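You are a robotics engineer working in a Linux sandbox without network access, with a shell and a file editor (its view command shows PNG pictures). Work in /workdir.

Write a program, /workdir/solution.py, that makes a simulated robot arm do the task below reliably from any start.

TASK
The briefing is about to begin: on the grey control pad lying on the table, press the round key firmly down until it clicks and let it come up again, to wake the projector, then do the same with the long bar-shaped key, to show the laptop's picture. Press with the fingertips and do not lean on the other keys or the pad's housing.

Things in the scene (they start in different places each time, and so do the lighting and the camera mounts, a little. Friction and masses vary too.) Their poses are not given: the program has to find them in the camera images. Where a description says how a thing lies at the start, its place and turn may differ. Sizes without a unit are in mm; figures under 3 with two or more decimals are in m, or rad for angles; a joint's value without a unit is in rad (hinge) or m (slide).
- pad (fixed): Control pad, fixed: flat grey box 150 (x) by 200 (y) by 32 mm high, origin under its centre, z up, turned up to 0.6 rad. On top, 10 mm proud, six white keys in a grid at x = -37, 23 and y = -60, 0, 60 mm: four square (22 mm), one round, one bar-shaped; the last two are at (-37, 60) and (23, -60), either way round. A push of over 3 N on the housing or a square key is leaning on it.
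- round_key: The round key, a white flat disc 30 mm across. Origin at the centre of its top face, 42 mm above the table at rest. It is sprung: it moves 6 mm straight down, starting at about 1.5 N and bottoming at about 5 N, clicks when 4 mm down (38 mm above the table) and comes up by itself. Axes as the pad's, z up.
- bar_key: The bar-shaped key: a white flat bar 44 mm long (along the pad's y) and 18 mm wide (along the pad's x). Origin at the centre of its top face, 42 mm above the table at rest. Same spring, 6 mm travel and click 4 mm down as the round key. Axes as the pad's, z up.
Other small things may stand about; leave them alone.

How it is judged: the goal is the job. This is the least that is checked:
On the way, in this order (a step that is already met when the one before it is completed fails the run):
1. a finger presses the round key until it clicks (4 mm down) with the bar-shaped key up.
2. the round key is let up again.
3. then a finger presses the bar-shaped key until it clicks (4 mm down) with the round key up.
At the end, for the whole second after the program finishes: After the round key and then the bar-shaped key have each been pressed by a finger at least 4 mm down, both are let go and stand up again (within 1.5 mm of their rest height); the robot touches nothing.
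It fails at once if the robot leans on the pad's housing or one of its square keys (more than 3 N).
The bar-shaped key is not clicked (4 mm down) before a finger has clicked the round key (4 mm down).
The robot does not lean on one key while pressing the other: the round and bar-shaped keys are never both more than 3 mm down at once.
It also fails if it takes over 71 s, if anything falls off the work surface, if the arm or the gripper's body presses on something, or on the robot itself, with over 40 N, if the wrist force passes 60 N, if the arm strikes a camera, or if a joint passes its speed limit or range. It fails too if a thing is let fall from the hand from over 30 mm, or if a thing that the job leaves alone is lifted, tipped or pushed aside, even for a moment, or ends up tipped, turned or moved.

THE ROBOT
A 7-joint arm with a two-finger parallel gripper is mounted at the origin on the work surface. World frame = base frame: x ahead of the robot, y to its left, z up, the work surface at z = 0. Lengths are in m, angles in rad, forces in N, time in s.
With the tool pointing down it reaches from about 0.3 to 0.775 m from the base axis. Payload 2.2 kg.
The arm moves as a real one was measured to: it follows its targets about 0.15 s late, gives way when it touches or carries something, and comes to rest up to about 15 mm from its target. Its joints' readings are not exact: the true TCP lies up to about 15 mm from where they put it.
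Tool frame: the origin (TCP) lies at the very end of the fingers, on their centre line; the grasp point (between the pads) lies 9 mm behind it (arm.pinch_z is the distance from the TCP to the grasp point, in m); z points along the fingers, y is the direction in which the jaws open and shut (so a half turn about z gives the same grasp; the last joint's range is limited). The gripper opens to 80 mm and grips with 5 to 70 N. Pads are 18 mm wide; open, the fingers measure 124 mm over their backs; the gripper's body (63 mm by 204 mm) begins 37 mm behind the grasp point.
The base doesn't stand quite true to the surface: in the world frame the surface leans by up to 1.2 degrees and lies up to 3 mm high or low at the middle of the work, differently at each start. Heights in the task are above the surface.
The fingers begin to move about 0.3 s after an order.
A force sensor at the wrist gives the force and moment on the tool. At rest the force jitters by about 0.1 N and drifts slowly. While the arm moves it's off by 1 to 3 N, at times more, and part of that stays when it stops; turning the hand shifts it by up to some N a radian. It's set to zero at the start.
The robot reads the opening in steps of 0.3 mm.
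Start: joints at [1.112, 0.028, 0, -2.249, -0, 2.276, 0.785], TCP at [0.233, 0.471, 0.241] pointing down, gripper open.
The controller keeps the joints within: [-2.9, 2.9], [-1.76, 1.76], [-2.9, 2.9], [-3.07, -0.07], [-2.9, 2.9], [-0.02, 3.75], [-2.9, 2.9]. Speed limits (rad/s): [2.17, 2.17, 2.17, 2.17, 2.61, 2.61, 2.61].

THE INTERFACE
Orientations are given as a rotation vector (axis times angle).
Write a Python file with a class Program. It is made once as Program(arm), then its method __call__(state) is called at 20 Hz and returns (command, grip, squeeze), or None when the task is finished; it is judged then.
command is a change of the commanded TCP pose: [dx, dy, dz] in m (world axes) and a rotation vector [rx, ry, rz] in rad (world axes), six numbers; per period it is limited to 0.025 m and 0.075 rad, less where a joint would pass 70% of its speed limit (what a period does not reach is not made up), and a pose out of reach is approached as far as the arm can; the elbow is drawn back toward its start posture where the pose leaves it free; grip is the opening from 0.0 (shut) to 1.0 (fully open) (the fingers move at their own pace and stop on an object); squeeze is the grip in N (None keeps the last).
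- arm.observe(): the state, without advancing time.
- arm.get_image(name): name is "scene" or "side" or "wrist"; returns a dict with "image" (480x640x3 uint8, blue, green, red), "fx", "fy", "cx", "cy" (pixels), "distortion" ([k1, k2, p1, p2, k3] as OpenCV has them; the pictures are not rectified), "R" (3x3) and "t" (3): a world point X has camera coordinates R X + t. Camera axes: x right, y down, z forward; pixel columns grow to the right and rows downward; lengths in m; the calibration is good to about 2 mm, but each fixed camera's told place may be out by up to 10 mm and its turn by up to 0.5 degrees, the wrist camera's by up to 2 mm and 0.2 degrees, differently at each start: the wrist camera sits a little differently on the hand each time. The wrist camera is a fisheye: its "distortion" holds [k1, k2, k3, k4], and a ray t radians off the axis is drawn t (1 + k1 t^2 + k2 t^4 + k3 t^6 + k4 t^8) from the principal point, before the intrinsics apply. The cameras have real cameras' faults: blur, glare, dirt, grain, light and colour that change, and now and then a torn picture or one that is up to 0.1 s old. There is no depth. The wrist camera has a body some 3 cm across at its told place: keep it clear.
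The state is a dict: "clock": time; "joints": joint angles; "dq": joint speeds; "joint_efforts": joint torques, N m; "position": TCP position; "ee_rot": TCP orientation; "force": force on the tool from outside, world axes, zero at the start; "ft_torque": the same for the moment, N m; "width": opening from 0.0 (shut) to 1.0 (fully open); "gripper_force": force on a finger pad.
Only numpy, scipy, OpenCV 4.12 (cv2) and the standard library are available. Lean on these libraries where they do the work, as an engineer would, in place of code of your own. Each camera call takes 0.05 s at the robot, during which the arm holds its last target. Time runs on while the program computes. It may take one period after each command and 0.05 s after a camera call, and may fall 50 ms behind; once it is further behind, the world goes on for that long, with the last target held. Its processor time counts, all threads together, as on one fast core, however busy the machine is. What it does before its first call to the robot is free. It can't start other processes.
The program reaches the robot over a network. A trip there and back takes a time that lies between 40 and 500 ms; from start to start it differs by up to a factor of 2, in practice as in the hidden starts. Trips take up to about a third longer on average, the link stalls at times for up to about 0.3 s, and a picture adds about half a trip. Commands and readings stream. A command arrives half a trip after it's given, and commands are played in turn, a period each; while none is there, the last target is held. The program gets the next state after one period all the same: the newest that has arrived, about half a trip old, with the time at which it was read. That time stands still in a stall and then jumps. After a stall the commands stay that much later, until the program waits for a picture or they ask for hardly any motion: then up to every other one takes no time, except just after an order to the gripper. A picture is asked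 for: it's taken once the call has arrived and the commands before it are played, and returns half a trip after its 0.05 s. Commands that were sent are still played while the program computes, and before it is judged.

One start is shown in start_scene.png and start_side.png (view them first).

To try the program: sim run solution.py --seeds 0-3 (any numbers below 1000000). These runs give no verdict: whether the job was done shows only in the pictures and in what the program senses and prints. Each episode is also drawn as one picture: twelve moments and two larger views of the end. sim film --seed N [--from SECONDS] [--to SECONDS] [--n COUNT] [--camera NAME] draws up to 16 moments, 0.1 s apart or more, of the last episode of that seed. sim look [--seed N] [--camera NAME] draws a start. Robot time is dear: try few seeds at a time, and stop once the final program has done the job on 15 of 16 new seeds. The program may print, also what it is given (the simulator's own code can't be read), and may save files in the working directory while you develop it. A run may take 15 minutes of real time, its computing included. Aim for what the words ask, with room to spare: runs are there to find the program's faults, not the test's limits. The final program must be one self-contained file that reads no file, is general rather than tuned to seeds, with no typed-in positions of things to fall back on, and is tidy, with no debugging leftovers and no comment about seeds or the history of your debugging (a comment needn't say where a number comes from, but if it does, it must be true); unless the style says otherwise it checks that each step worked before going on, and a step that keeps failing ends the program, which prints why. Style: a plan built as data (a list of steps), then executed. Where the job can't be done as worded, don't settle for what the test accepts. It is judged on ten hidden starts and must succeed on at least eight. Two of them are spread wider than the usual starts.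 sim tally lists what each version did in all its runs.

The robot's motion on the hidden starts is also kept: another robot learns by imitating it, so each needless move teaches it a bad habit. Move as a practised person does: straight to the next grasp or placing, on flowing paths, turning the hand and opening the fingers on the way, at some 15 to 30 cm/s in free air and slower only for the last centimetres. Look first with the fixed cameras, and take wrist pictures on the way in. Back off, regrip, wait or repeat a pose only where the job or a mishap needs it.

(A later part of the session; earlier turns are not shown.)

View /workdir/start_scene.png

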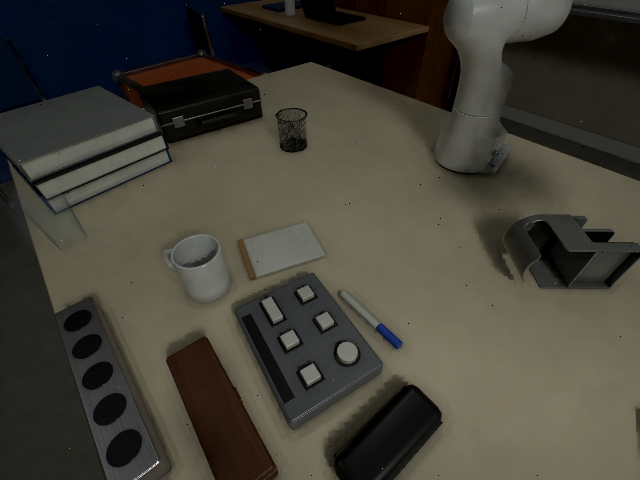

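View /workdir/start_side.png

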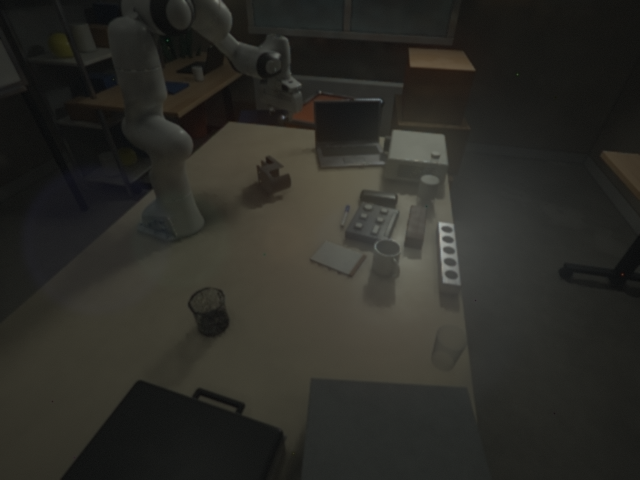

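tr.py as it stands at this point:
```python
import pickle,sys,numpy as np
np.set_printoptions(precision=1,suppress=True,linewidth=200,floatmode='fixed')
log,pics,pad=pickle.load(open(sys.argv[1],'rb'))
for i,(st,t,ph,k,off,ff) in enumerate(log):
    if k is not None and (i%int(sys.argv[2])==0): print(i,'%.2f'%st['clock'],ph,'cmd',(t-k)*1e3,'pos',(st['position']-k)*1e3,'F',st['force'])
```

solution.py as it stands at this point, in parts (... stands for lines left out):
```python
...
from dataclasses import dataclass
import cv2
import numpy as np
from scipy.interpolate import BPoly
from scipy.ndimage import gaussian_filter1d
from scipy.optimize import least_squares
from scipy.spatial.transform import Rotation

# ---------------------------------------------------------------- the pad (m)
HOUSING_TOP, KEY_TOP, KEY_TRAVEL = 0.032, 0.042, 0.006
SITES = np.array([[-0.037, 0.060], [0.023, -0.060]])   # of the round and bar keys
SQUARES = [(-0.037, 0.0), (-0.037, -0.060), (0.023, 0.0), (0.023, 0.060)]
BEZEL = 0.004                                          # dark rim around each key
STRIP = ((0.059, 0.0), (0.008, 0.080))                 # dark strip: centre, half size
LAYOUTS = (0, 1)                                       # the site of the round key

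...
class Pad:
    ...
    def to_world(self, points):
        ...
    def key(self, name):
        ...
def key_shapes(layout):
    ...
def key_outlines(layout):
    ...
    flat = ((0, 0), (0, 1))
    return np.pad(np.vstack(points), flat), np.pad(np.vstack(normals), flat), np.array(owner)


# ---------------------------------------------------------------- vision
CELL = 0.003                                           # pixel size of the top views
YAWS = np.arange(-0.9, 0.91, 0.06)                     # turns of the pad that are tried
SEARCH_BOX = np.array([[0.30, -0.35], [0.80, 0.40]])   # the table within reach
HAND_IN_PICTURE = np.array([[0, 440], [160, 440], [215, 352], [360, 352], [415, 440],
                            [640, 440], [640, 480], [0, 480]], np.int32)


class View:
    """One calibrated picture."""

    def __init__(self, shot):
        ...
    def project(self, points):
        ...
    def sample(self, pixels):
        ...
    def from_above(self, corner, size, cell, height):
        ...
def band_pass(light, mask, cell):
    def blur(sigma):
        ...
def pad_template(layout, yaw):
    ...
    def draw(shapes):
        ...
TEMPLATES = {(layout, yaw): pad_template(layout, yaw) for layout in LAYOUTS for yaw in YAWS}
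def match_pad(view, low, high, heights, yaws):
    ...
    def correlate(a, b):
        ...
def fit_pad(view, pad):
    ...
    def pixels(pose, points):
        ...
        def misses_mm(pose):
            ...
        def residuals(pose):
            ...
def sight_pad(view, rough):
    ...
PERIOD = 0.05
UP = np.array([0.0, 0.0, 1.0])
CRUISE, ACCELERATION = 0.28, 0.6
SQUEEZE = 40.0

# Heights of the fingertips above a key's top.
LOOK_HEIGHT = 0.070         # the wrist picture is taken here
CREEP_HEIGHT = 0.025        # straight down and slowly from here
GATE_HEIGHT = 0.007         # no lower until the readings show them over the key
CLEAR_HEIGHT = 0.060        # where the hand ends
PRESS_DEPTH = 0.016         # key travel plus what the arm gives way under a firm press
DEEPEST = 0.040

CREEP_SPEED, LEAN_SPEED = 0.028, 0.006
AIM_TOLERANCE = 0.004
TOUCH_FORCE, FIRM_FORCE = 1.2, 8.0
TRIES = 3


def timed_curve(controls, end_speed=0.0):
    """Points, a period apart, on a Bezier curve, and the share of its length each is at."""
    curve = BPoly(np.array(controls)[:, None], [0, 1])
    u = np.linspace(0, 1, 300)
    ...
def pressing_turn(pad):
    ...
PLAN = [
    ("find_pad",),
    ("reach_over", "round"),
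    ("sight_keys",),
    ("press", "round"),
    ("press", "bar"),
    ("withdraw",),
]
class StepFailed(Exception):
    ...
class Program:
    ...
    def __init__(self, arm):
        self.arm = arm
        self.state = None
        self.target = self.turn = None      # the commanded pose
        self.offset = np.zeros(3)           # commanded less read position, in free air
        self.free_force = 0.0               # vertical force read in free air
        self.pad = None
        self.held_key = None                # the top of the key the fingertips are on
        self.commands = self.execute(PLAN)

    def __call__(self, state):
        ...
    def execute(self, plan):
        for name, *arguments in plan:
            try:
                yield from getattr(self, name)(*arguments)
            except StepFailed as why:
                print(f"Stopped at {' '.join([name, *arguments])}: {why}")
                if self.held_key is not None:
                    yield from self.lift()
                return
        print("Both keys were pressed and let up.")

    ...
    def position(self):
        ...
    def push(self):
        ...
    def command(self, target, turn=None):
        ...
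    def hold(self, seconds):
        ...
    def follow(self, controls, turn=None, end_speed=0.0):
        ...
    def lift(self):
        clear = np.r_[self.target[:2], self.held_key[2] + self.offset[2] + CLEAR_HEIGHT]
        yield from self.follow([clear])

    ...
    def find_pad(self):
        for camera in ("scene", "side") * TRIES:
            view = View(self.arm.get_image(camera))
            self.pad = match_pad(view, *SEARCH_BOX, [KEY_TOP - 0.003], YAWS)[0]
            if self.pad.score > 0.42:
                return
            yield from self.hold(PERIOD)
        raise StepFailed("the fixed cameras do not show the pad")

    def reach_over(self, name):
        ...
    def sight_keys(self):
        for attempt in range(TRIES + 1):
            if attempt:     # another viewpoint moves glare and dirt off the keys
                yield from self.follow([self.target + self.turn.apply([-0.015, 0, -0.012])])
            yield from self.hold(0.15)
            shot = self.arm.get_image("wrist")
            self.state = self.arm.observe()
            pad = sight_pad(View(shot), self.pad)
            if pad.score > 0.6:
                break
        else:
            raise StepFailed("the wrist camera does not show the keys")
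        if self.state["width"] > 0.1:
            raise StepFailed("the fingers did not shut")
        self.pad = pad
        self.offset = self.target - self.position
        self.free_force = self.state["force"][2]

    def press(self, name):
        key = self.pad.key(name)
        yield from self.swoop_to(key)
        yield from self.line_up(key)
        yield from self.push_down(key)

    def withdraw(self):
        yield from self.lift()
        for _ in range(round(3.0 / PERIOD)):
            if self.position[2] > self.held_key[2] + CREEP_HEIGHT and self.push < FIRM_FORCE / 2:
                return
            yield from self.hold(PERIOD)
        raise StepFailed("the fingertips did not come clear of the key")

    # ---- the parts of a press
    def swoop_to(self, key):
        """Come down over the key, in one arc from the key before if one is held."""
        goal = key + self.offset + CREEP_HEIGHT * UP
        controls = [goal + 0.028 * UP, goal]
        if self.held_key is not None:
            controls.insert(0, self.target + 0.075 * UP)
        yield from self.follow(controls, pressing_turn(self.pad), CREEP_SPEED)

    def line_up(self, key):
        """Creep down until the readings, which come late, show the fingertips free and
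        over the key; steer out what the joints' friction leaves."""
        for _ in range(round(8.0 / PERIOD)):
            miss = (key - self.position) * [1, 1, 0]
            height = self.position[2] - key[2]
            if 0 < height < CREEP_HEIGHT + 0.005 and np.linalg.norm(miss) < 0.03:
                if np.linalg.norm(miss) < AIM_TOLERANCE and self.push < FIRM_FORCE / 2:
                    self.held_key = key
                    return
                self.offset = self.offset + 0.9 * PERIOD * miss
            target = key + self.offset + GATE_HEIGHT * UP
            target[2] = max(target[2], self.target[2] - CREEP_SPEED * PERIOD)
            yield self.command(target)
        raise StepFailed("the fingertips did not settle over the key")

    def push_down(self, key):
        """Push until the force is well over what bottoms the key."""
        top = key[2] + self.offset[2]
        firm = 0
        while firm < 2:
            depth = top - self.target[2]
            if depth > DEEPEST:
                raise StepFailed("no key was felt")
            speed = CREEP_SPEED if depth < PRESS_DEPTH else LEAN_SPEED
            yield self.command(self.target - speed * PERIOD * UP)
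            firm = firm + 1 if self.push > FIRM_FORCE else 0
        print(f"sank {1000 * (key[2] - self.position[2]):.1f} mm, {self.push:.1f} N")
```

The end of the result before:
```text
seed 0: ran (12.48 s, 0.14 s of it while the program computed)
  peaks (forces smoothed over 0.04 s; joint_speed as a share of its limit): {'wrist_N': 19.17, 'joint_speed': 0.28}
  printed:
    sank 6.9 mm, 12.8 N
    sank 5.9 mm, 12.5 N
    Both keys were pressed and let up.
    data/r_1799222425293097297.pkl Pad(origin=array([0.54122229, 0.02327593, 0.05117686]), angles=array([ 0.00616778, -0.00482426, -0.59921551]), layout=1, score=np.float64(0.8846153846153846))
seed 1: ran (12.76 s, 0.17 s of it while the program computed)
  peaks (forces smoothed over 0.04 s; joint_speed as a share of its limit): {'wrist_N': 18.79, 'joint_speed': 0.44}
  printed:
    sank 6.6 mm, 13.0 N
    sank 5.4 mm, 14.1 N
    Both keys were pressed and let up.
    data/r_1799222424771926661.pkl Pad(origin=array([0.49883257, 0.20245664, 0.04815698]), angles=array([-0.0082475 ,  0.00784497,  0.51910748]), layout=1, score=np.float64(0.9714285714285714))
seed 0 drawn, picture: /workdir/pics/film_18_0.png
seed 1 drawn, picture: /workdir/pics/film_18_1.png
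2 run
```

```bash
cd /workdir; python3 tr.py data/r_1799222425293097297.pkl 1; python3 tr.py data/r_1799222424771926661.pkl 2; sim film --seed 0 --from 4 --to 11.5 --n 16 --camera wrist
```

```text
56 3.22 swoop cmd [-12.6  -1.2  57.9] pos [-42.5  31.2  98.3] F [-0.2 -1.5  0.7]
57 4.04 swoop cmd [-10.7  -1.0  57.3] pos [-16.2  -1.8  56.6] F [0.0 0.1 0.1]
58 4.09 swoop cmd [-7.6 -0.7 55.8] pos [-16.2  -1.7  56.6] F [-0.1  0.1 -0.1]
59 4.14 swoop cmd [-4.1 -0.4 52.9] pos [-16.2  -1.7  56.6] F [-0.1 -0.0 -0.2]
60 4.19 swoop cmd [-1.1 -0.1 48.5] pos [-16.2  -1.7  56.5] F [-0.1  0.1 -0.0]
61 4.22 swoop cmd [ 1.2  0.2 42.6] pos [-16.2  -1.6  56.6] F [-0.0  0.0 -0.1]
62 4.23 swoop cmd [ 2.4  0.3 36.6] pos [-16.2  -1.6  56.6] F [-0.0  0.1 -0.1]
63 4.28 swoop cmd [ 2.9  0.3 31.9] pos [-16.2  -1.6  56.6] F [-0.0  0.1 -0.2]
64 4.33 swoop cmd [ 3.0  0.3 28.5] pos [-16.2  -1.7  56.6] F [-0.0  0.1 -0.0]
65 4.45 swoop cmd [ 3.0  0.3 26.5] pos [-16.2  -1.7  56.6] F [-0.0  0.2 -0.1]
66 4.46 line cmd [ 3.0  0.3 25.1] pos [-16.2  -1.7  56.6] F [-0.0  0.1 -0.0]
67 4.51 line cmd [ 3.0  0.3 23.7] pos [-16.1  -1.6  56.6] F [-0.1 -0.1 -0.2]
68 4.56 line cmd [ 3.0  0.3 22.3] pos [-15.8  -1.3  56.6] F [-0.1  0.3 -0.4]
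69 4.64 line cmd [ 3.0  0.3 20.9] pos [-14.1  -0.3  57.3] F [-0.1  0.0  0.0]
70 4.68 line cmd [ 3.0  0.3 19.5] pos [-12.6   0.2  57.4] F [-0.5 -0.6  0.9]
71 4.68 line cmd [ 3.0  0.3 18.1] pos [-12.6   0.2  57.4] F [-0.5 -0.6  0.9]
72 4.73 line cmd [ 3.0  0.3 16.7] pos [-10.6   0.7  56.5] F [ 0.2 -0.1  1.3]
73 4.78 line cmd [ 3.0  0.3 15.3] pos [-8.7  0.9 54.1] F [-0.0 -0.1  0.6]
74 4.90 line cmd [ 3.0  0.3 13.9] pos [-5.8  0.9 43.2] F [ 0.6 -0.3  0.6]
75 4.97 line cmd [ 3.0  0.3 12.5] pos [-5.1  0.8 35.3] F [ 0.3  0.0 -0.1]
76 5.02 line cmd [ 3.0  0.3 11.1] pos [-4.6  0.6 30.1] F [ 0.3 -0.3 -0.9]
77 5.03 line cmd [3.2 0.3 9.7] pos [-4.5  0.5 29.3] F [ 0.3 -0.0 -1.0]
78 5.06 line cmd [3.4 0.3 8.5] pos [-4.1  0.4 26.6] F [ 0.0 -0.3 -1.2]
79 5.11 push cmd [3.4 0.3 7.1] pos [-3.4  0.3 23.7] F [-0.4 -0.0 -1.1]
80 5.21 push cmd [3.4 0.3 5.7] pos [-2.2  0.2 21.0] F [ 0.1 -0.3 -0.4]
81 5.26 push cmd [3.4 0.3 4.3] pos [-2.0  0.3 20.5] F [ 0.2 -0.2  0.1]
82 5.31 push cmd [3.4 0.3 2.9] pos [-1.9  0.4 20.0] F [ 0.1 -0.2 -0.2]
83 5.36 push cmd [3.4 0.3 1.5] pos [-1.9  0.6 19.4] F [-0.0  0.1  0.3]
84 5.38 push cmd [3.4 0.3 0.1] pos [-1.9  0.6 19.2] F [-0.0  0.2  0.2]
85 5.42 push cmd [ 3.4  0.3 -1.3] pos [-2.0  0.7 18.3] F [-0.1  0.1  0.1]
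86 5.47 push cmd [ 3.4  0.3 -2.7] pos [-2.1  0.9 17.1] F [-0.1  0.0  0.2]
87 5.54 push cmd [ 3.4  0.3 -4.1] pos [-2.2  1.0 15.2] F [0.1 0.0 0.3]
88 5.59 push cmd [ 3.4  0.3 -5.5] pos [-2.4  1.1 13.7] F [-0.4  0.3  0.1]
89 5.65 push cmd [ 3.4  0.3 -6.9] pos [-2.5  1.1 12.0] F [-0.3  0.1  0.1]
90 5.70 push cmd [ 3.4  0.3 -8.3] pos [-2.4  1.1 10.7] F [-0.0 -0.1  0.1]
91 5.77 push cmd [ 3.4  0.3 -9.7] pos [-2.2  1.2  9.2] F [ 0.3 -0.1  0.1]
92 5.82 push cmd [  3.4   0.3 -11.1] pos [-2.1  1.3  8.0] F [ 0.1 -0.0  0.1]
93 5.83 push cmd [  3.4   0.3 -12.5] pos [-2.1  1.4  7.6] F [ 0.2 -0.1 -0.1]
94 5.88 push cmd [  3.4   0.3 -13.9] pos [-2.0  1.5  6.3] F [ 0.1 -0.2  0.4]
95 5.93 push cmd [  3.4   0.3 -15.3] pos [-2.1  1.5  5.0] F [0.5 0.2 0.3]
96 6.00 push cmd [  3.4   0.3 -15.6] pos [-2.1  1.6  3.1] F [0.4 0.3 0.3]
97 6.05 push cmd [  3.4   0.3 -15.9] pos [-2.1  1.6  1.7] F [0.0 0.1 0.1]
98 6.08 push cmd [  3.4   0.3 -16.2] pos [-2.1  1.7  0.7] F [ 0.1  0.4 -0.2]
99 6.13 push cmd [  3.4   0.3 -16.5] pos [-2.1  1.7 -0.7] F [-0.6 -0.1  1.2]
100 6.20 push cmd [  3.4   0.3 -16.8] pos [-2.1  1.7 -2.3] F [-0.9  0.0  2.3]
101 6.25 push cmd [  3.4   0.3 -17.1] pos [-2.1  1.7 -3.2] F [-1.2 -0.0  2.8]
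102 6.28 push cmd [  3.4   0.3 -17.4] pos [-2.1  1.7 -3.5] F [-1.3  0.1  3.0]
103 6.30 push cmd [  3.4   0.3 -17.7] pos [-2.1  1.7 -3.9] F [-1.3 -0.1  3.2]
104 6.35 push cmd [  3.4   0.3 -18.0] pos [-2.1  1.7 -4.5] F [-1.2  0.2  3.8]
105 6.47 push cmd [  3.4   0.3 -18.3] pos [-2.1  1.7 -6.3] F [-1.6  0.1  4.7]
106 6.51 push cmd [  3.4   0.3 -18.6] pos [-2.1  1.7 -7.0] F [-5.4  0.5 13.8]
107 6.56 swoop cmd [ -14.7 -132.6  -18.3] pos [ -20.1 -131.3   -7.4] F [-7.5  0.7 12.9]
108 6.61 swoop cmd [ -14.7 -132.6  -16.1] pos [ -20.2 -131.3   -7.4] F [-7.4  0.9 14.5]
109 6.64 swoop cmd [ -14.7 -132.3  -12.4] pos [ -20.2 -131.3   -7.5] F [-7.4  0.7 15.2]
110 6.69 swoop cmd [ -14.5 -131.5   -7.4] pos [ -20.2 -131.3   -7.5] F [-7.4  0.9 15.2]
111 6.77 swoop cmd [ -14.3 -129.7   -1.0] pos [ -20.2 -131.3   -7.5] F [-7.7  0.8 15.7]
112 6.82 swoop cmd [ -13.9 -126.5    6.4] pos [ -20.2 -131.3   -7.5] F [-7.8  0.8 16.0]
113 6.86 swoop cmd [ -13.2 -121.8   13.7] pos [ -20.2 -131.4   -7.5] F [-8.0  0.9 16.3]
114 6.91 swoop cmd [ -12.4 -115.6   20.4] pos [ -20.2 -131.4   -7.5] F [-8.1  1.0 16.6]
115 6.96 swoop cmd [ -11.3 -107.9   26.6] pos [ -20.2 -131.4   -7.5] F [-8.2  0.9 16.9]
116 7.00 swoop cmd [-10.1 -98.6  32.1] pos [ -20.2 -131.4   -7.5] F [-8.2  1.0 17.2]
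117 7.05 swoop cmd [ -8.6 -87.6  36.8] pos [ -20.2 -131.4   -7.6] F [-8.3  0.8 17.5]
118 7.10 swoop cmd [ -6.9 -75.1  40.6] pos [ -20.2 -131.4   -7.5] F [-8.3  1.1 17.0]
119 7.15 swoop cmd [ -5.0 -61.6  43.0] pos [ -20.2 -131.5   -7.5] F [-8.3  1.0 15.5]
120 7.21 swoop cmd [ -3.2 -48.3  44.1] pos [ -20.1 -131.5   -7.3] F [-8.0  0.9 11.8]
121 7.26 swoop cmd [ -1.6 -36.4  44.0] pos [ -20.0 -131.5   -7.1] F [-6.2  0.4  6.6]
122 7.31 swoop cmd [ -0.2 -26.0  42.9] pos [ -19.8 -131.5   -6.7] F [-4.6 -0.8  3.8]
123 7.32 swoop cmd [  1.0 -17.1  40.9] pos [ -19.7 -131.4   -6.6] F [-4.5 -0.9  3.6]
124 7.37 swoop cmd [  2.0 -10.0  38.3] pos [ -18.4 -131.0   -4.7] F [-3.4 -1.6  2.2]
125 7.42 swoop cmd [ 2.7 -4.7 35.2] pos [ -15.7 -129.4   -0.9] F [-1.9 -1.4  0.1]
126 7.51 swoop cmd [ 3.2 -1.4 31.8] pos [  -8.7 -120.9    9.7] F [-0.0 -0.9 -0.6]
127 7.56 swoop cmd [ 3.4  0.1 28.6] pos [  -5.9 -113.2   16.3] F [ 0.6 -0.7 -0.5]
128 7.61 swoop cmd [ 3.4  0.3 26.5] pos [  -4.0 -103.6   23.1] F [ 0.1 -1.1 -0.5]
129 7.65 line cmd [ 3.4  0.3 25.1] pos [ -2.8 -94.1  28.6] F [-0.7 -1.5  0.1]
130 7.70 line cmd [ 3.4  0.3 23.7] pos [ -1.8 -81.2  34.5] F [-0.1 -0.4 -0.1]
131 7.75 line cmd [ 3.4  0.3 22.3] pos [ -1.1 -67.0  39.3] F [-0.8 -0.2  1.4]
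132 7.81 line cmd [ 3.4  0.3 20.9] pos [ -0.5 -49.9  43.0] F [0.7 1.0 0.7]
133 7.86 line cmd [ 3.4  0.3 19.5] pos [ -0.3 -36.0  44.6] F [0.9 1.1 1.3]
134 7.92 line cmd [ 3.4  0.3 18.1] pos [ -0.6 -21.9  45.0] F [-0.3  2.8  1.4]
135 7.97 line cmd [ 3.4  0.3 16.7] pos [ -1.0 -12.4  44.3] F [-0.2  1.6  0.8]
136 8.01 line cmd [ 3.4  0.3 15.3] pos [-1.3 -6.4 42.9] F [-0.5  0.9  0.4]
137 8.06 line cmd [ 3.4  0.3 13.9] pos [-1.6 -1.4 40.3] F [-0.1  1.6  0.1]
138 8.11 line cmd [ 3.4  0.3 12.5] pos [-1.8  1.4 37.0] F [-0.2  1.1  0.7]
139 8.11 line cmd [ 3.4  0.3 11.1] pos [-1.8  1.4 37.0] F [-0.2  1.1  0.7]
140 8.15 line cmd [3.4 0.3 9.7] pos [-1.8  2.2 33.8] F [-0.7  0.6 -0.0]
141 8.20 line cmd [3.4 0.3 8.5] pos [-1.7  2.1 30.1] F [-0.5  0.3 -0.2]
142 8.29 push cmd [3.4 0.3 7.1] pos [-1.3  1.7 24.8] F [ 0.4  0.0 -0.6]
143 8.37 push cmd [3.4 0.3 5.7] pos [-0.9  1.6 22.2] F [-0.1 -0.4 -0.3]
144 8.42 push cmd [3.4 0.3 4.3] pos [-0.8  1.5 21.1] F [-0.0  0.0  0.1]
145 8.46 push cmd [3.4 0.3 2.9] pos [-0.8  1.5 20.4] F [-0.0  0.1  0.1]
146 8.51 push cmd [3.4 0.3 1.5] pos [-0.9  1.4 19.5] F [0.0 0.5 0.0]
147 8.56 push cmd [3.4 0.3 0.1] pos [-1.2  1.3 18.6] F [ 0.1 -0.0  0.1]
148 8.60 push cmd [ 3.4  0.3 -1.3] pos [-1.5  1.2 17.7] F [ 0.1 -0.1 -0.1]
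149 8.65 push cmd [ 3.4  0.3 -2.7] pos [-1.8  1.1 16.6] F [-0.0 -0.6 -0.2]
150 8.68 push cmd [ 3.4  0.3 -4.1] pos [-2.0  1.0 15.8] F [-0.0 -0.2 -0.2]
151 8.73 push cmd [ 3.4  0.3 -5.5] pos [-2.2  0.8 14.5] F [0.4 0.1 0.3]
152 8.78 push cmd [ 3.4  0.3 -6.9] pos [-2.3  0.6 13.2] F [0.6 0.1 0.0]
153 8.83 push cmd [ 3.4  0.3 -8.3] pos [-2.3  0.5 11.7] F [-0.1  0.1 -0.2]
154 8.88 push cmd [ 3.4  0.3 -9.7] pos [-2.3  0.4 10.3] F [-0.1  0.1 -0.1]
155 8.91 push cmd [  3.4   0.3 -11.1] pos [-2.3  0.4  9.6] F [-0.0 -0.2  0.2]
156 8.95 push cmd [  3.4   0.3 -12.5] pos [-2.3  0.3  8.4] F [-0.6 -0.3 -0.1]
157 9.00 push cmd [  3.4   0.3 -13.9] pos [-2.3  0.2  7.0] F [-0.1 -0.3  0.3]
158 9.09 push cmd [  3.4   0.3 -15.3] pos [-2.2  0.0  4.4] F [-0.3 -0.2  0.3]
159 9.17 push cmd [  3.4   0.3 -15.6] pos [-2.2 -0.1  2.3] F [ 0.1  0.0 -0.0]
160 9.22 push cmd [  3.4   0.3 -15.9] pos [-2.2 -0.2  0.9] F [-0.1 -0.3 -0.1]
161 9.25 push cmd [  3.4   0.3 -16.2] pos [-2.1 -0.2  0.0] F [-0.6  0.2  1.6]
162 9.30 push cmd [  3.4   0.3 -16.5] pos [-2.1 -0.1 -1.0] F [-0.8 -0.2  2.0]
163 9.35 push cmd [  3.4   0.3 -16.8] pos [-2.1 -0.1 -1.8] F [-0.7 -0.1  2.6]
164 9.41 push cmd [  3.4   0.3 -17.1] pos [-2.1 -0.1 -2.6] F [-1.1 -0.0  3.4]
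165 9.45 push cmd [  3.4   0.3 -17.4] pos [-2.1 -0.1 -3.2] F [-1.0  0.0  3.6]
166 9.45 push cmd [  3.4   0.3 -17.7] pos [-2.1 -0.1 -3.2] F [-1.0  0.0  3.6]
167 9.56 push cmd [  3.4   0.3 -18.0] pos [-2.1 -0.1 -4.8] F [-1.0 -0.0  4.4]
168 9.60 push cmd [  3.4   0.3 -18.3] pos [-2.1 -0.1 -5.6] F [-0.9 -0.2  5.3]
169 9.65 push cmd [  3.4   0.3 -18.6] pos [-2.1 -0.1 -5.9] F [-6.6 -1.2 13.0]
170 9.70 out cmd [  3.4   0.3 -17.9] pos [-2.1 -0.1 -5.9] F [-6.3 -1.0 12.5]
171 9.76 out cmd [  3.4   0.3 -15.7] pos [-2.1 -0.1 -5.9] F [-6.4 -1.1 12.6]
172 9.81 out cmd [  3.4   0.3 -12.2] pos [-2.1 -0.1 -5.9] F [-6.4 -1.1 12.8]
173 9.86 out cmd [ 3.4  0.3 -7.2] pos [-2.1 -0.1 -5.9] F [-6.5 -1.0 12.8]
174 9.91 out cmd [ 3.4  0.3 -0.8] pos [-2.1 -0.1 -5.9] F [-6.4 -1.1 13.0]
175 9.96 out cmd [3.4 0.3 7.1] pos [-2.1 -0.1 -5.9] F [-6.3 -1.1 13.1]
176 10.01 out cmd [ 3.4  0.3 16.3] pos [-2.1 -0.1 -5.9] F [-6.3 -1.0 13.1]
177 10.05 out cmd [ 3.4  0.3 26.6] pos [-2.1 -0.1 -5.9] F [-6.4 -1.1 13.1]
178 10.09 out cmd [ 3.4  0.3 35.9] pos [-2.1 -0.1 -5.9] F [-6.3 -1.0 13.2]
179 10.14 out cmd [ 3.4  0.3 43.7] pos [-2.1 -0.1 -5.9] F [-6.4 -1.0 13.2]
180 10.19 out cmd [ 3.4  0.3 50.1] pos [-2.1 -0.1 -5.9] F [-6.2 -0.9 13.4]
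181 10.24 out cmd [ 3.4  0.3 55.1] pos [-2.1 -0.1 -5.9] F [-6.3 -1.0 13.4]
182 10.31 out cmd [ 3.4  0.3 58.7] pos [-2.1 -0.1 -5.9] F [-6.3 -1.1 13.3]
183 10.36 out cmd [ 3.4  0.3 60.8] pos [-2.0 -0.1 -5.8] F [-6.1 -1.1 12.4]
184 10.42 out cmd [ 3.4  0.3 61.5] pos [-1.9 -0.1 -5.6] F [-5.5 -0.9  6.8]
185 10.47 out cmd [ 3.4  0.3 61.5] pos [-1.7 -0.0 -5.2] F [-4.5 -0.6  4.0]
186 10.51 out cmd [ 3.4  0.3 61.5] pos [-1.0  0.1 -4.0] F [-3.9 -1.1  2.8]
187 10.54 out cmd [ 3.4  0.3 61.5] pos [ 0.2  0.3 -2.1] F [-2.3 -0.9  1.5]
188 10.59 out cmd [ 3.4  0.3 61.5] pos [3.3 0.8 2.9] F [-0.5 -0.1 -1.1]
189 10.62 out cmd [ 3.4  0.3 61.5] pos [5.2 1.1 6.2] F [ 0.4 -0.8 -1.3]
190 10.66 out cmd [ 3.4  0.3 61.5] pos [ 8.1  1.7 12.7] F [ 0.9 -0.8 -0.4]
191 10.71 out cmd [ 3.4  0.3 61.5] pos [10.5  2.4 21.8] F [ 0.7 -0.6  0.3]
192 10.81 out cmd [ 3.4  0.3 61.5] pos [12.4  3.1 41.0] F [-0.3 -0.8  0.7]
48 3.90 swoop cmd [ 5.2  5.0 58.2] pos [ 2.9  5.4 59.3] F [ 0.1  0.5 -0.2]
50 4.00 swoop cmd [ 4.0  2.6 49.9] pos [ 2.9  5.5 59.3] F [ 0.2  0.6 -0.2]
52 4.07 swoop cmd [ 3.3  1.2 36.9] pos [ 2.9  5.5 59.3] F [ 0.3  0.6 -0.1]
54 4.17 swoop cmd [ 3.2  1.0 28.3] pos [ 2.9  5.5 59.3] F [ 0.1  0.5 -0.2]
56 4.27 line cmd [ 3.2  1.0 24.8] pos [ 2.9  5.5 59.3] F [ 0.1  0.5 -0.2]
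58 4.41 line cmd [ 3.2  1.0 22.0] pos [ 2.9  5.5 59.3] F [ 0.1  0.5 -0.0]
60 4.51 line cmd [ 3.2  1.0 19.2] pos [ 2.9  5.3 59.2] F [0.2 0.8 0.2]
62 4.61 line cmd [ 3.2  1.0 16.4] pos [ 2.7  4.0 57.7] F [0.4 0.4 0.4]
64 4.72 line cmd [ 3.2  1.0 13.6] pos [ 1.8  1.9 53.0] F [0.7 0.2 1.1]
66 4.78 line cmd [ 3.2  1.0 10.8] pos [ 0.8  0.7 47.5] F [0.4 0.0 0.9]
68 4.83 line cmd [3.2 1.0 8.2] pos [-0.2 -0.3 40.4] F [0.0 0.3 0.2]
70 4.92 push cmd [3.2 1.0 6.8] pos [-1.0 -1.1 29.6] F [-0.0  0.4 -1.1]
72 5.00 push cmd [3.2 1.0 4.0] pos [-1.2 -1.1 23.5] F [-0.3  0.0 -0.5]
74 5.20 push cmd [3.2 1.0 1.2] pos [-1.0 -0.3 19.8] F [0.2 0.6 0.2]
76 5.30 push cmd [ 3.2  1.0 -1.6] pos [-1.1 -0.1 19.0] F [0.1 0.3 0.4]
78 5.42 push cmd [ 3.2  1.0 -4.4] pos [-1.4 -0.1 16.1] F [ 0.2  0.3 -0.2]
80 5.52 push cmd [ 3.2  1.0 -7.2] pos [-1.7 -0.1 12.7] F [0.1 0.4 0.4]
82 5.58 push cmd [  3.2   1.0 -10.0] pos [-2.0 -0.1 10.5] F [ 0.3  0.5 -0.3]
84 5.71 push cmd [  3.2   1.0 -12.8] pos [-2.2  0.0  7.8] F [-0.0  0.3 -0.4]
86 5.81 push cmd [  3.2   1.0 -15.6] pos [-2.4  0.2  5.9] F [ 0.0  0.3 -0.0]
88 5.91 push cmd [  3.2   1.0 -16.2] pos [-2.7  0.2  3.5] F [-0.1  0.7 -0.2]
90 6.01 push cmd [  3.2   1.0 -16.8] pos [-3.0  0.2  0.6] F [-0.0  0.4  0.2]
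92 6.11 push cmd [  3.2   1.0 -17.4] pos [-3.0  0.2 -1.9] F [-0.7  0.3  2.2]
94 6.22 push cmd [  3.2   1.0 -18.0] pos [-3.1  0.2 -3.5] F [-1.1  0.2  3.5]
96 6.30 push cmd [  3.2   1.0 -18.6] pos [-3.1  0.2 -4.6] F [-1.0  0.0  3.8]
98 6.40 push cmd [  3.2   1.0 -19.2] pos [-3.1  0.2 -6.3] F [-1.2  0.3  5.1]
100 6.51 swoop cmd [114.8 -73.4 -18.2] pos [108.6 -74.3  -6.0] F [-6.6 -1.6 12.9]
102 6.58 swoop cmd [114.5 -73.2 -12.4] pos [108.5 -74.3  -6.1] F [-6.5 -1.4 14.3]
104 6.67 swoop cmd [112.4 -71.8  -0.9] pos [108.5 -74.3  -6.1] F [-6.6 -1.6 15.4]
106 6.80 swoop cmd [105.7 -67.4  13.7] pos [108.5 -74.3  -6.2] F [-6.6 -1.4 15.9]
108 6.90 swoop cmd [ 94.1 -59.6  26.6] pos [108.5 -74.3  -6.2] F [-6.4 -1.4 16.3]
110 7.00 swoop cmd [ 77.0 -48.3  36.8] pos [108.5 -74.4  -6.2] F [-6.5 -1.4 16.9]
112 7.12 swoop cmd [ 55.2 -33.7  42.9] pos [108.5 -74.4  -6.2] F [-6.7 -1.4 17.6]
114 7.22 swoop cmd [ 34.0 -19.6  43.8] pos [108.5 -74.4  -6.2] F [-6.3 -1.3 15.3]
116 7.32 swoop cmd [17.8 -8.8 40.6] pos [108.7 -74.4  -5.9] F [-4.9 -1.6  8.1]
118 7.38 swoop cmd [ 7.4 -1.8 34.9] pos [108.9 -74.2  -5.4] F [-3.7 -2.2  4.0]
120 7.51 swoop cmd [ 3.4  0.8 28.3] pos [111.4 -70.6   1.6] F [ 0.8 -1.5 -0.3]
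122 7.61 line cmd [ 3.2  1.0 24.8] pos [109.9 -60.7  12.7] F [ 1.4 -0.3 -0.7]
124 7.68 line cmd [ 3.2  1.0 22.0] pos [101.8 -51.3  21.2] F [ 1.5 -1.5  0.6]
126 7.78 line cmd [ 3.2  1.0 19.2] pos [ 84.7 -37.5  30.2] F [ 1.2 -0.7  1.4]
128 7.88 line cmd [ 3.2  1.0 16.4] pos [ 59.2 -21.2  36.4] F [0.1 1.2 0.5]
130 7.98 line cmd [ 3.2  1.0 13.6] pos [31.1 -6.8 38.2] F [-1.3  1.4  1.4]
132 8.10 line cmd [ 3.2  1.0 10.8] pos [10.6  1.5 35.4] F [-1.6  1.4  0.9]
134 8.20 line cmd [3.2 1.0 8.2] pos [ 2.3  2.9 30.3] F [-0.7  1.6 -0.7]
136 8.32 push cmd [3.2 1.0 5.4] pos [-0.2  1.6 26.2] F [-0.4  0.0 -0.2]
138 8.39 push cmd [3.2 1.0 2.6] pos [-0.1  1.6 24.6] F [0.3 0.3 0.2]
140 8.49 push cmd [ 3.2  1.0 -0.2] pos [-0.0  1.6 22.3] F [ 0.3  0.7 -0.1]
142 8.59 push cmd [ 3.2  1.0 -3.0] pos [-0.2  1.5 19.7] F [ 0.1  0.6 -0.1]
144 8.70 push cmd [ 3.2  1.0 -5.8] pos [-0.5  1.3 16.6] F [ 0.2  0.4 -0.2]
146 8.80 push cmd [ 3.2  1.0 -8.6] pos [-0.7  1.1 13.7] F [ 0.2  0.4 -0.0]
148 8.88 push cmd [  3.2   1.0 -11.4] pos [-0.9  0.9 11.6] F [0.1 0.3 0.1]
150 8.98 push cmd [  3.2   1.0 -14.2] pos [-1.1  0.7  8.7] F [ 0.1  0.3 -0.1]
152 9.08 push cmd [  3.2   1.0 -15.9] pos [-1.3  0.6  6.1] F [0.3 0.2 0.0]
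154 9.19 push cmd [  3.2   1.0 -16.5] pos [-1.6  0.3  3.2] F [0.3 0.4 0.4]
156 9.28 push cmd [  3.2   1.0 -17.1] pos [-1.9  0.1  0.7] F [0.3 0.9 1.3]
158 9.38 push cmd [  3.2   1.0 -17.7] pos [-1.9  0.1 -1.3] F [-1.4  1.6  2.5]
160 9.51 push cmd [  3.2   1.0 -18.3] pos [-1.9  0.1 -3.0] F [-1.3  1.6  3.5]
162 9.59 push cmd [  3.2   1.0 -18.9] pos [-1.9  0.1 -4.2] F [-1.4  1.8  4.6]
164 9.69 push cmd [  3.2   1.0 -19.5] pos [-1.9  0.2 -5.5] F [-6.8 -1.6 15.2]
166 9.81 out cmd [  3.2   1.0 -16.6] pos [-1.9  0.2 -5.4] F [-6.7 -1.5 14.2]
168 9.90 out cmd [ 3.2  1.0 -8.0] pos [-1.9  0.2 -5.4] F [-6.7 -1.5 14.1]
170 10.00 out cmd [3.2 1.0 6.3] pos [-1.9  0.2 -5.4] F [-6.7 -1.5 14.0]
172 10.07 out cmd [ 3.2  1.0 26.1] pos [-1.9  0.2 -5.4] F [-6.7 -1.5 14.0]
174 10.21 out cmd [ 3.2  1.0 43.3] pos [-1.9  0.2 -5.5] F [-6.6 -1.3 14.5]
176 10.31 out cmd [ 3.2  1.0 54.8] pos [-1.9  0.2 -5.5] F [-6.6 -1.4 14.9]
178 10.35 out cmd [ 3.2  1.0 60.5] pos [-1.9  0.2 -5.5] F [-6.7 -1.4 15.2]
180 10.45 out cmd [ 3.2  1.0 61.2] pos [-1.9  0.2 -5.5] F [-6.6 -1.3 15.4]
182 10.59 out cmd [ 3.2  1.0 61.2] pos [-1.8  0.2 -5.2] F [-6.0 -1.1  7.8]
184 10.69 out cmd [ 3.2  1.0 61.2] pos [-0.8  0.7 -3.5] F [-3.3 -2.0  2.5]
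186 10.78 out cmd [ 3.2  1.0 61.2] pos [3.4 3.0 4.8] F [ 0.0  1.5 -1.7]
188 10.88 out cmd [ 3.2  1.0 61.2] pos [ 8.4  6.0 21.4] F [ 0.0  0.4 -0.8]
picture: /workdir/pics/part_0_0.png
```

View /workdir/pics/part_0_0.png

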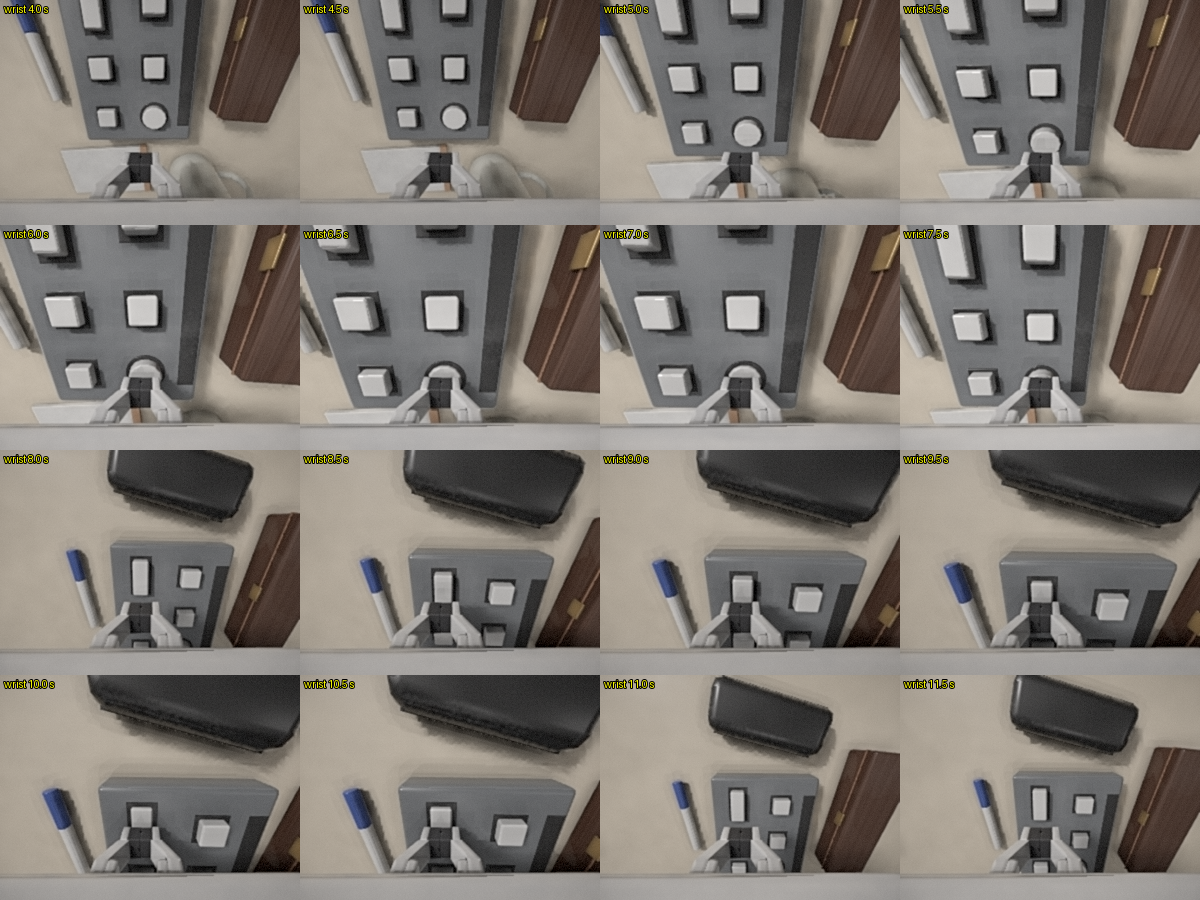

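```bash
cd /workdir; python3 - <<'E'
v=open('solution.py').read()
def rep(a,b):
    global v
    assert v.count(a)==1,a
    v=v.replace(a,b)
rep("HOUSING_TOP, KEY_TOP, KEY_TRAVEL = 0.032, 0.042, 0.006","HOUSING_TOP, KEY_TOP, CLICK_DEPTH = 0.032, 0.042, 0.004")
rep("""SEARCH_BOX = np.array([[0.30, -0.35], [0.80, 0.40]])   # the table within reach
HAND""","""SEARCH_BOX = np.array([[0.30, -0.35], [0.80, 0.42]])   # the table in front of the robot
FIXED_CAMERAS = [("scene", 0.45), ("side", 0.34)]      # with the least match believed
LEAST_FIT = 0.6                                        # likewise for a wrist picture
HAND""")
rep("""CLEAR_HEIGHT = 0.060        # where the hand ends
PRESS_DEPTH = 0.016         # key travel plus what the arm gives way under a firm press
DEEPEST = 0.040
""","""
# Commanded depths below a key's top.
PRESS_DEPTH = 0.013         # key travel plus what the arm gives way under a firm press
DEEPEST = 0.035
""")
rep("TOUCH_FORCE, FIRM_FORCE = 1.2, 8.0","TOUCH_FORCE, FIRM_FORCE = 1.0, 7.5")
rep('''        self.held_key = None                # the top of the key the fingertips are on
''','''        self.key = None                     # the top of the key the hand is down at
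''')
rep('''                if self.held_key is not None:
                    yield from self.lift()
''','''                yield from self.lift()
''')
rep('''        clear = np.r_[self.target[:2], self.held_key[2] + self.offset[2] + CLEAR_HEIGHT]
        yield from self.follow([clear])
''','''        """Rise straight up, if the hand is down at a key."""
        if self.key is not None:
            height = self.key[2] + self.offset[2] + LOOK_HEIGHT
            yield from self.follow([np.r_[self.target[:2], height]])
            self.key = None
''')
rep('''for camera in ("scene", "side") * TRIES:''','''for camera, least_match in FIXED_CAMERAS * TRIES:''')
rep("self.pad.score > 0.42","self.pad.score > least_match")
rep("pad.score > 0.6:","pad.score > LEAST_FIT:")
v=v[:v.index("    def press(self")]+'''    def press(self, name):
        """Bottom a key. The next move lets it up, and checks that the hand is free."""
        for attempt in range(TRIES):
            if attempt:
                yield from self.lift()
                yield from self.sight_keys()
            try:
                yield from self.swoop_to(self.pad.key(name))
                yield from self.line_up()
                travel = yield from self.push_down()
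            except StepFailed as why:
                fault = why
                print(f"Press of the {name} key, try {attempt + 1}: {why}")
            else:
                print(f"The {name} key went down {1000 * travel:.1f} mm under {self.push:.1f} N.")
                return
        raise fault

    def withdraw(self):
        top = self.key[2]
        yield from self.lift()
        for _ in range(round(3.0 / PERIOD)):
            if self.position[2] > top + CREEP_HEIGHT and self.push < FIRM_FORCE / 2:
                return
            yield from self.hold(PERIOD)
        raise StepFailed("the fingertips did not come clear of the key")

    # ---- the parts of a press
    def swoop_to(self, key):
        """Come down over a key, in one arc from the key before if the hand is down at one."""
        goal = key + self.offset + CREEP_HEIGHT * UP
        controls = [goal + 0.028 * UP, goal]
        if self.key is not None:
            controls.insert(0, self.target + 0.075 * UP)
        self.key = key
        yield from self.follow(controls, pressing_turn(self.pad), CREEP_SPEED)

    def line_up(self):
        """Creep down until the readings, which come late, show the fingertips free and
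        over the key; steer out what the joints' friction leaves."""
        for _ in range(round(6.0 / PERIOD)):
            miss = (self.key - self.position) * [1, 1, 0]
            height = self.position[2] - self.key[2]
            if height < CREEP_HEIGHT + 0.005 and np.linalg.norm(miss) < 0.03:
                if np.linalg.norm(miss) < AIM_TOLERANCE and self.push < FIRM_FORCE / 2:
                    return
                self.offset = self.offset + STEER_GAIN * PERIOD * miss
            target = self.key + self.offset + GATE_HEIGHT * UP
            target[2] = max(target[2], self.target[2] - CREEP_SPEED * PERIOD)
            yield self.command(target)
        raise StepFailed("the fingertips did not settle over the key")

    def push_down(self):
        """Push until the force is well over what bottoms a key; return how far it sank."""
        free_forces, free_height, firm_readings = [self.free_force], self.position[2], 0
        while firm_readings < 2:
            depth = self.key[2] + self.offset[2] - self.target[2]
            if depth > DEEPEST:
                raise StepFailed("no key was felt")
            speed = CREEP_SPEED if depth < PRESS_DEPTH else LEAN_SPEED
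            yield self.command(self.target - speed * PERIOD * UP)
            if self.position[2] > self.key[2] + GATE_HEIGHT:
                free_forces.append(self.state["force"][2])
                self.free_force = np.median(free_forces)
            if self.push < TOUCH_FORCE:
                free_height = self.position[2]
            firm_readings = firm_readings + 1 if self.push > FIRM_FORCE else 0
        travel = free_height - self.position[2]
        if travel < CLICK_DEPTH:
            raise StepFailed(f"the key gave way by only {1000 * travel:.1f} mm")
        return travel
'''
rep("AIM_TOLERANCE = 0.004\n","AIM_TOLERANCE = 0.004\nSTEER_GAIN = 0.9            # per second, low for the sake of the link's delay\n")
open('solution.py','w').write(v)
t=open('tail.txt').read()
t=t.replace("s.key=None;","s.k=None;").replace("s.key=k;","s.k=k;").replace("s.ph,s.key","s.ph,s.k").replace("def line_up(s,k)","def line_up(s)").replace("line_up(k)","line_up()").replace("def push_down(s,k)","def push_down(s)").replace("yield from super().push_down(k)","return (yield from super().push_down())")
t=t.replace("print(f,s.pad)","print(f,'L',s.pad.layout,s.pad.origin.round(3),s.pad.angles.round(2),'fit %.2f'%s.pad.score,[p[0] for p in s.pics])")
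t+='''            for ph in range(1,len(s.log)):
                if s.log[ph-1][2]=='push' and s.log[ph][2]!='push':
                    k=s.log[ph-1][3];w=[l[0] for l in s.log[ph-12:ph+22] if l[0]['force'][2]>2.5 and np.linalg.norm(l[0]['position']-k)<.03]
                    m=np.array([x['position']-k for x in w])*1e3
                    print('miss',m[0,:2].round(1),'max %.1f'%np.linalg.norm(m[:,:2],axis=1).max(),'z %.1f'%m[:,2].min(),'Fz %.1f'%max(x['force'][2] for x in w),'n',len(w))
            print('line periods',sum(l[2]=='line' for l in s.log))
'''
open('tail.txt','w').write(t)
E
cat > stress.py <<'E'
from solution import *
import solution,pickle,glob,time
cv2.setNumThreads(1)
rng=np.random.default_rng(0)
np.set_printoptions(precision=1,suppress=True,linewidth=200)
shots=[]
for f in sorted(glob.glob('data/p_*')):
    l,p=pickle.load(open(f,'rb'));shots+=[(p[1][0],Pad(np.r_[p[0][2],.039],np.array([0,0,p[0][1]]),p[0][0])),(p[4][0],Pad(np.r_[p[0][2],.039],np.array([0,0,p[0][1]]),p[0][0]))]
for f in sorted(glob.glob('data/r_*')):
    l,p,pad=pickle.load(open(f,'rb'));shots.append(([x for x in p if x[0]=='wrist'][0][1],Pad(**pad)))
for c,r in shots:
    ref=sight_pad(View(c),r);out=[];t=time.process_time()
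    for i in range(20):
        d=dict(c);im=c['image'].astype(np.float32)*rng.uniform(.3,1.3)
        im=cv2.GaussianBlur(im,(0,0),rng.uniform(.3,2))+rng.normal(0,rng.uniform(0,6),im.shape)
        d['image']=np.clip(im,0,255).astype(np.uint8)
        p=sight_pad(View(d),Pad(ref.origin+rng.uniform(-1,1,3)*[.035,.035,.022],np.array([0,0,ref.angles[2]+rng.uniform(-.06,.06)]),rng.integers(2)))
        out.append((p.score,max(np.linalg.norm((p.key(k)-ref.key(k))[:2]) for k in('round','bar'))*1e3,max(abs(p.key(k)-ref.key(k))[2] for k in('round','bar'))*1e3))
    out=np.array(out);ok=out[:,0]>.6
    print('L',ref.layout,'%.2f'%ref.score,'accepted',ok.sum(),'min score %.2f'%out[:,0].min(),'worst accepted xy,z',out[ok,1:].max(0),'t %.2f'%((time.process_time()-t)/20))
# pad cut by the picture's edge
for f in sorted(glob.glob('data/g_*')):
    v=View(pickle.load(open(f,'rb'))['scene']);ref=match_pad(v,*SEARCH_BOX,[.039],YAWS)[0];s=''
    for cut in(.06,.02):
        row=int(v.project(ref.origin+np.array([.5,.87,0])*cut)[1]);v.usable[row:]=0
        p=match_pad(v,*SEARCH_BOX,[.039],YAWS)[0];s+=' | %.2f err %.0f L%d'%(p.score,1e3*np.linalg.norm(p.origin-ref.origin),p.layout==ref.layout)
    print('%.2f'%ref.score,s)
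E
python3 stress.py; cat solution.py tail.txt > dev.py; sim run dev.py --seeds 5-8 | grep -v drawn
```

```text
L 1 0.98 accepted 20 min score 0.88 worst accepted xy,z [0.4 0.5] t 0.17
L 1 1.00 accepted 20 min score 0.96 worst accepted xy,z [0.5 0.8] t 0.17
L 1 0.90 accepted 20 min score 0.85 worst accepted xy,z [0.3 0.3] t 0.19
L 1 1.00 accepted 20 min score 0.98 worst accepted xy,z [0.3 0.4] t 0.16
L 1 0.99 accepted 20 min score 0.86 worst accepted xy,z [0.4 1. ] t 0.14
L 1 0.96 accepted 20 min score 0.79 worst accepted xy,z [0.5 1.9] t 0.22
L 1 0.97 accepted 20 min score 0.91 worst accepted xy,z [0.4 0.8] t 0.17
L 1 0.88 accepted 19 min score 0.38 worst accepted xy,z [0.3 0.6] t 0.17
0.62  | 0.60 err 3 L1 | 0.58 err 3 L1
0.64  | 0.67 err 4 L1 | 0.68 err 4 L1
0.58  | 0.61 err 0 L1 | 0.61 err 0 L1
0.68  | 0.65 err 0 L1 | 0.64 err 0 L1
0.60  | 0.59 err 0 L1 | 0.57 err 3 L1
0.66  | 0.64 err 0 L1 | 0.63 err 0 L1
0.63  | 0.65 err 3 L1 | 0.65 err 3 L1
0.67  | 0.68 err 0 L1 | 0.66 err 0 L1
0.58  | 0.60 err 0 L1 | 0.61 err 0 L1
0.55  | 0.59 err 0 L1 | 0.61 err 0 L1
0.65  | 0.63 err 3 L1 | 0.60 err 0 L1
0.65  | 0.65 err 3 L1 | 0.64 err 3 L1
seed 5: stopped at 0.00 s: the program stopped with an error, or used up its computing time (0.0 s)
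  peaks (forces smoothed over 0.04 s; joint_speed as a share of its limit): {'wrist_N': 0.0, 'joint_speed': 0.0}
  printed:
    Traceback (most recent call last):
      File "/workdir/dev.py", line 481
        for ph in range(1,len(s.log)):
    IndentationError: unexpected indent
seed 6: stopped at 0.00 s: the program stopped with an error, or used up its computing time (0.0 s)
  peaks (forces smoothed over 0.04 s; joint_speed as a share of its limit): {'wrist_N': 0.0, 'joint_speed': 0.0}
  printed:
    Traceback (most recent call last):
      File "/workdir/dev.py", line 481
        for ph in range(1,len(s.log)):
    IndentationError: unexpected indent
seed 7: stopped at 0.00 s: the program stopped with an error, or used up its computing time (0.0 s)
  peaks (forces smoothed over 0.04 s; joint_speed as a share of its limit): {'wrist_N': 0.0, 'joint_speed': 0.0}
  printed:
    Traceback (most recent call last):
      File "/workdir/dev.py", line 481
        for ph in range(1,len(s.log)):
    IndentationError: unexpected indent
seed 8: stopped at 0.00 s: the program stopped with an error, or used up its computing time (0.0 s)
  peaks (forces smoothed over 0.04 s; joint_speed as a share of its limit): {'wrist_N': 0.0, 'joint_speed': 0.0}
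  printed:
    Traceback (most recent call last):
      File "/workdir/dev.py", line 481
        for ph in range(1,len(s.log)):
    IndentationError: unexpected indent
4 run
```

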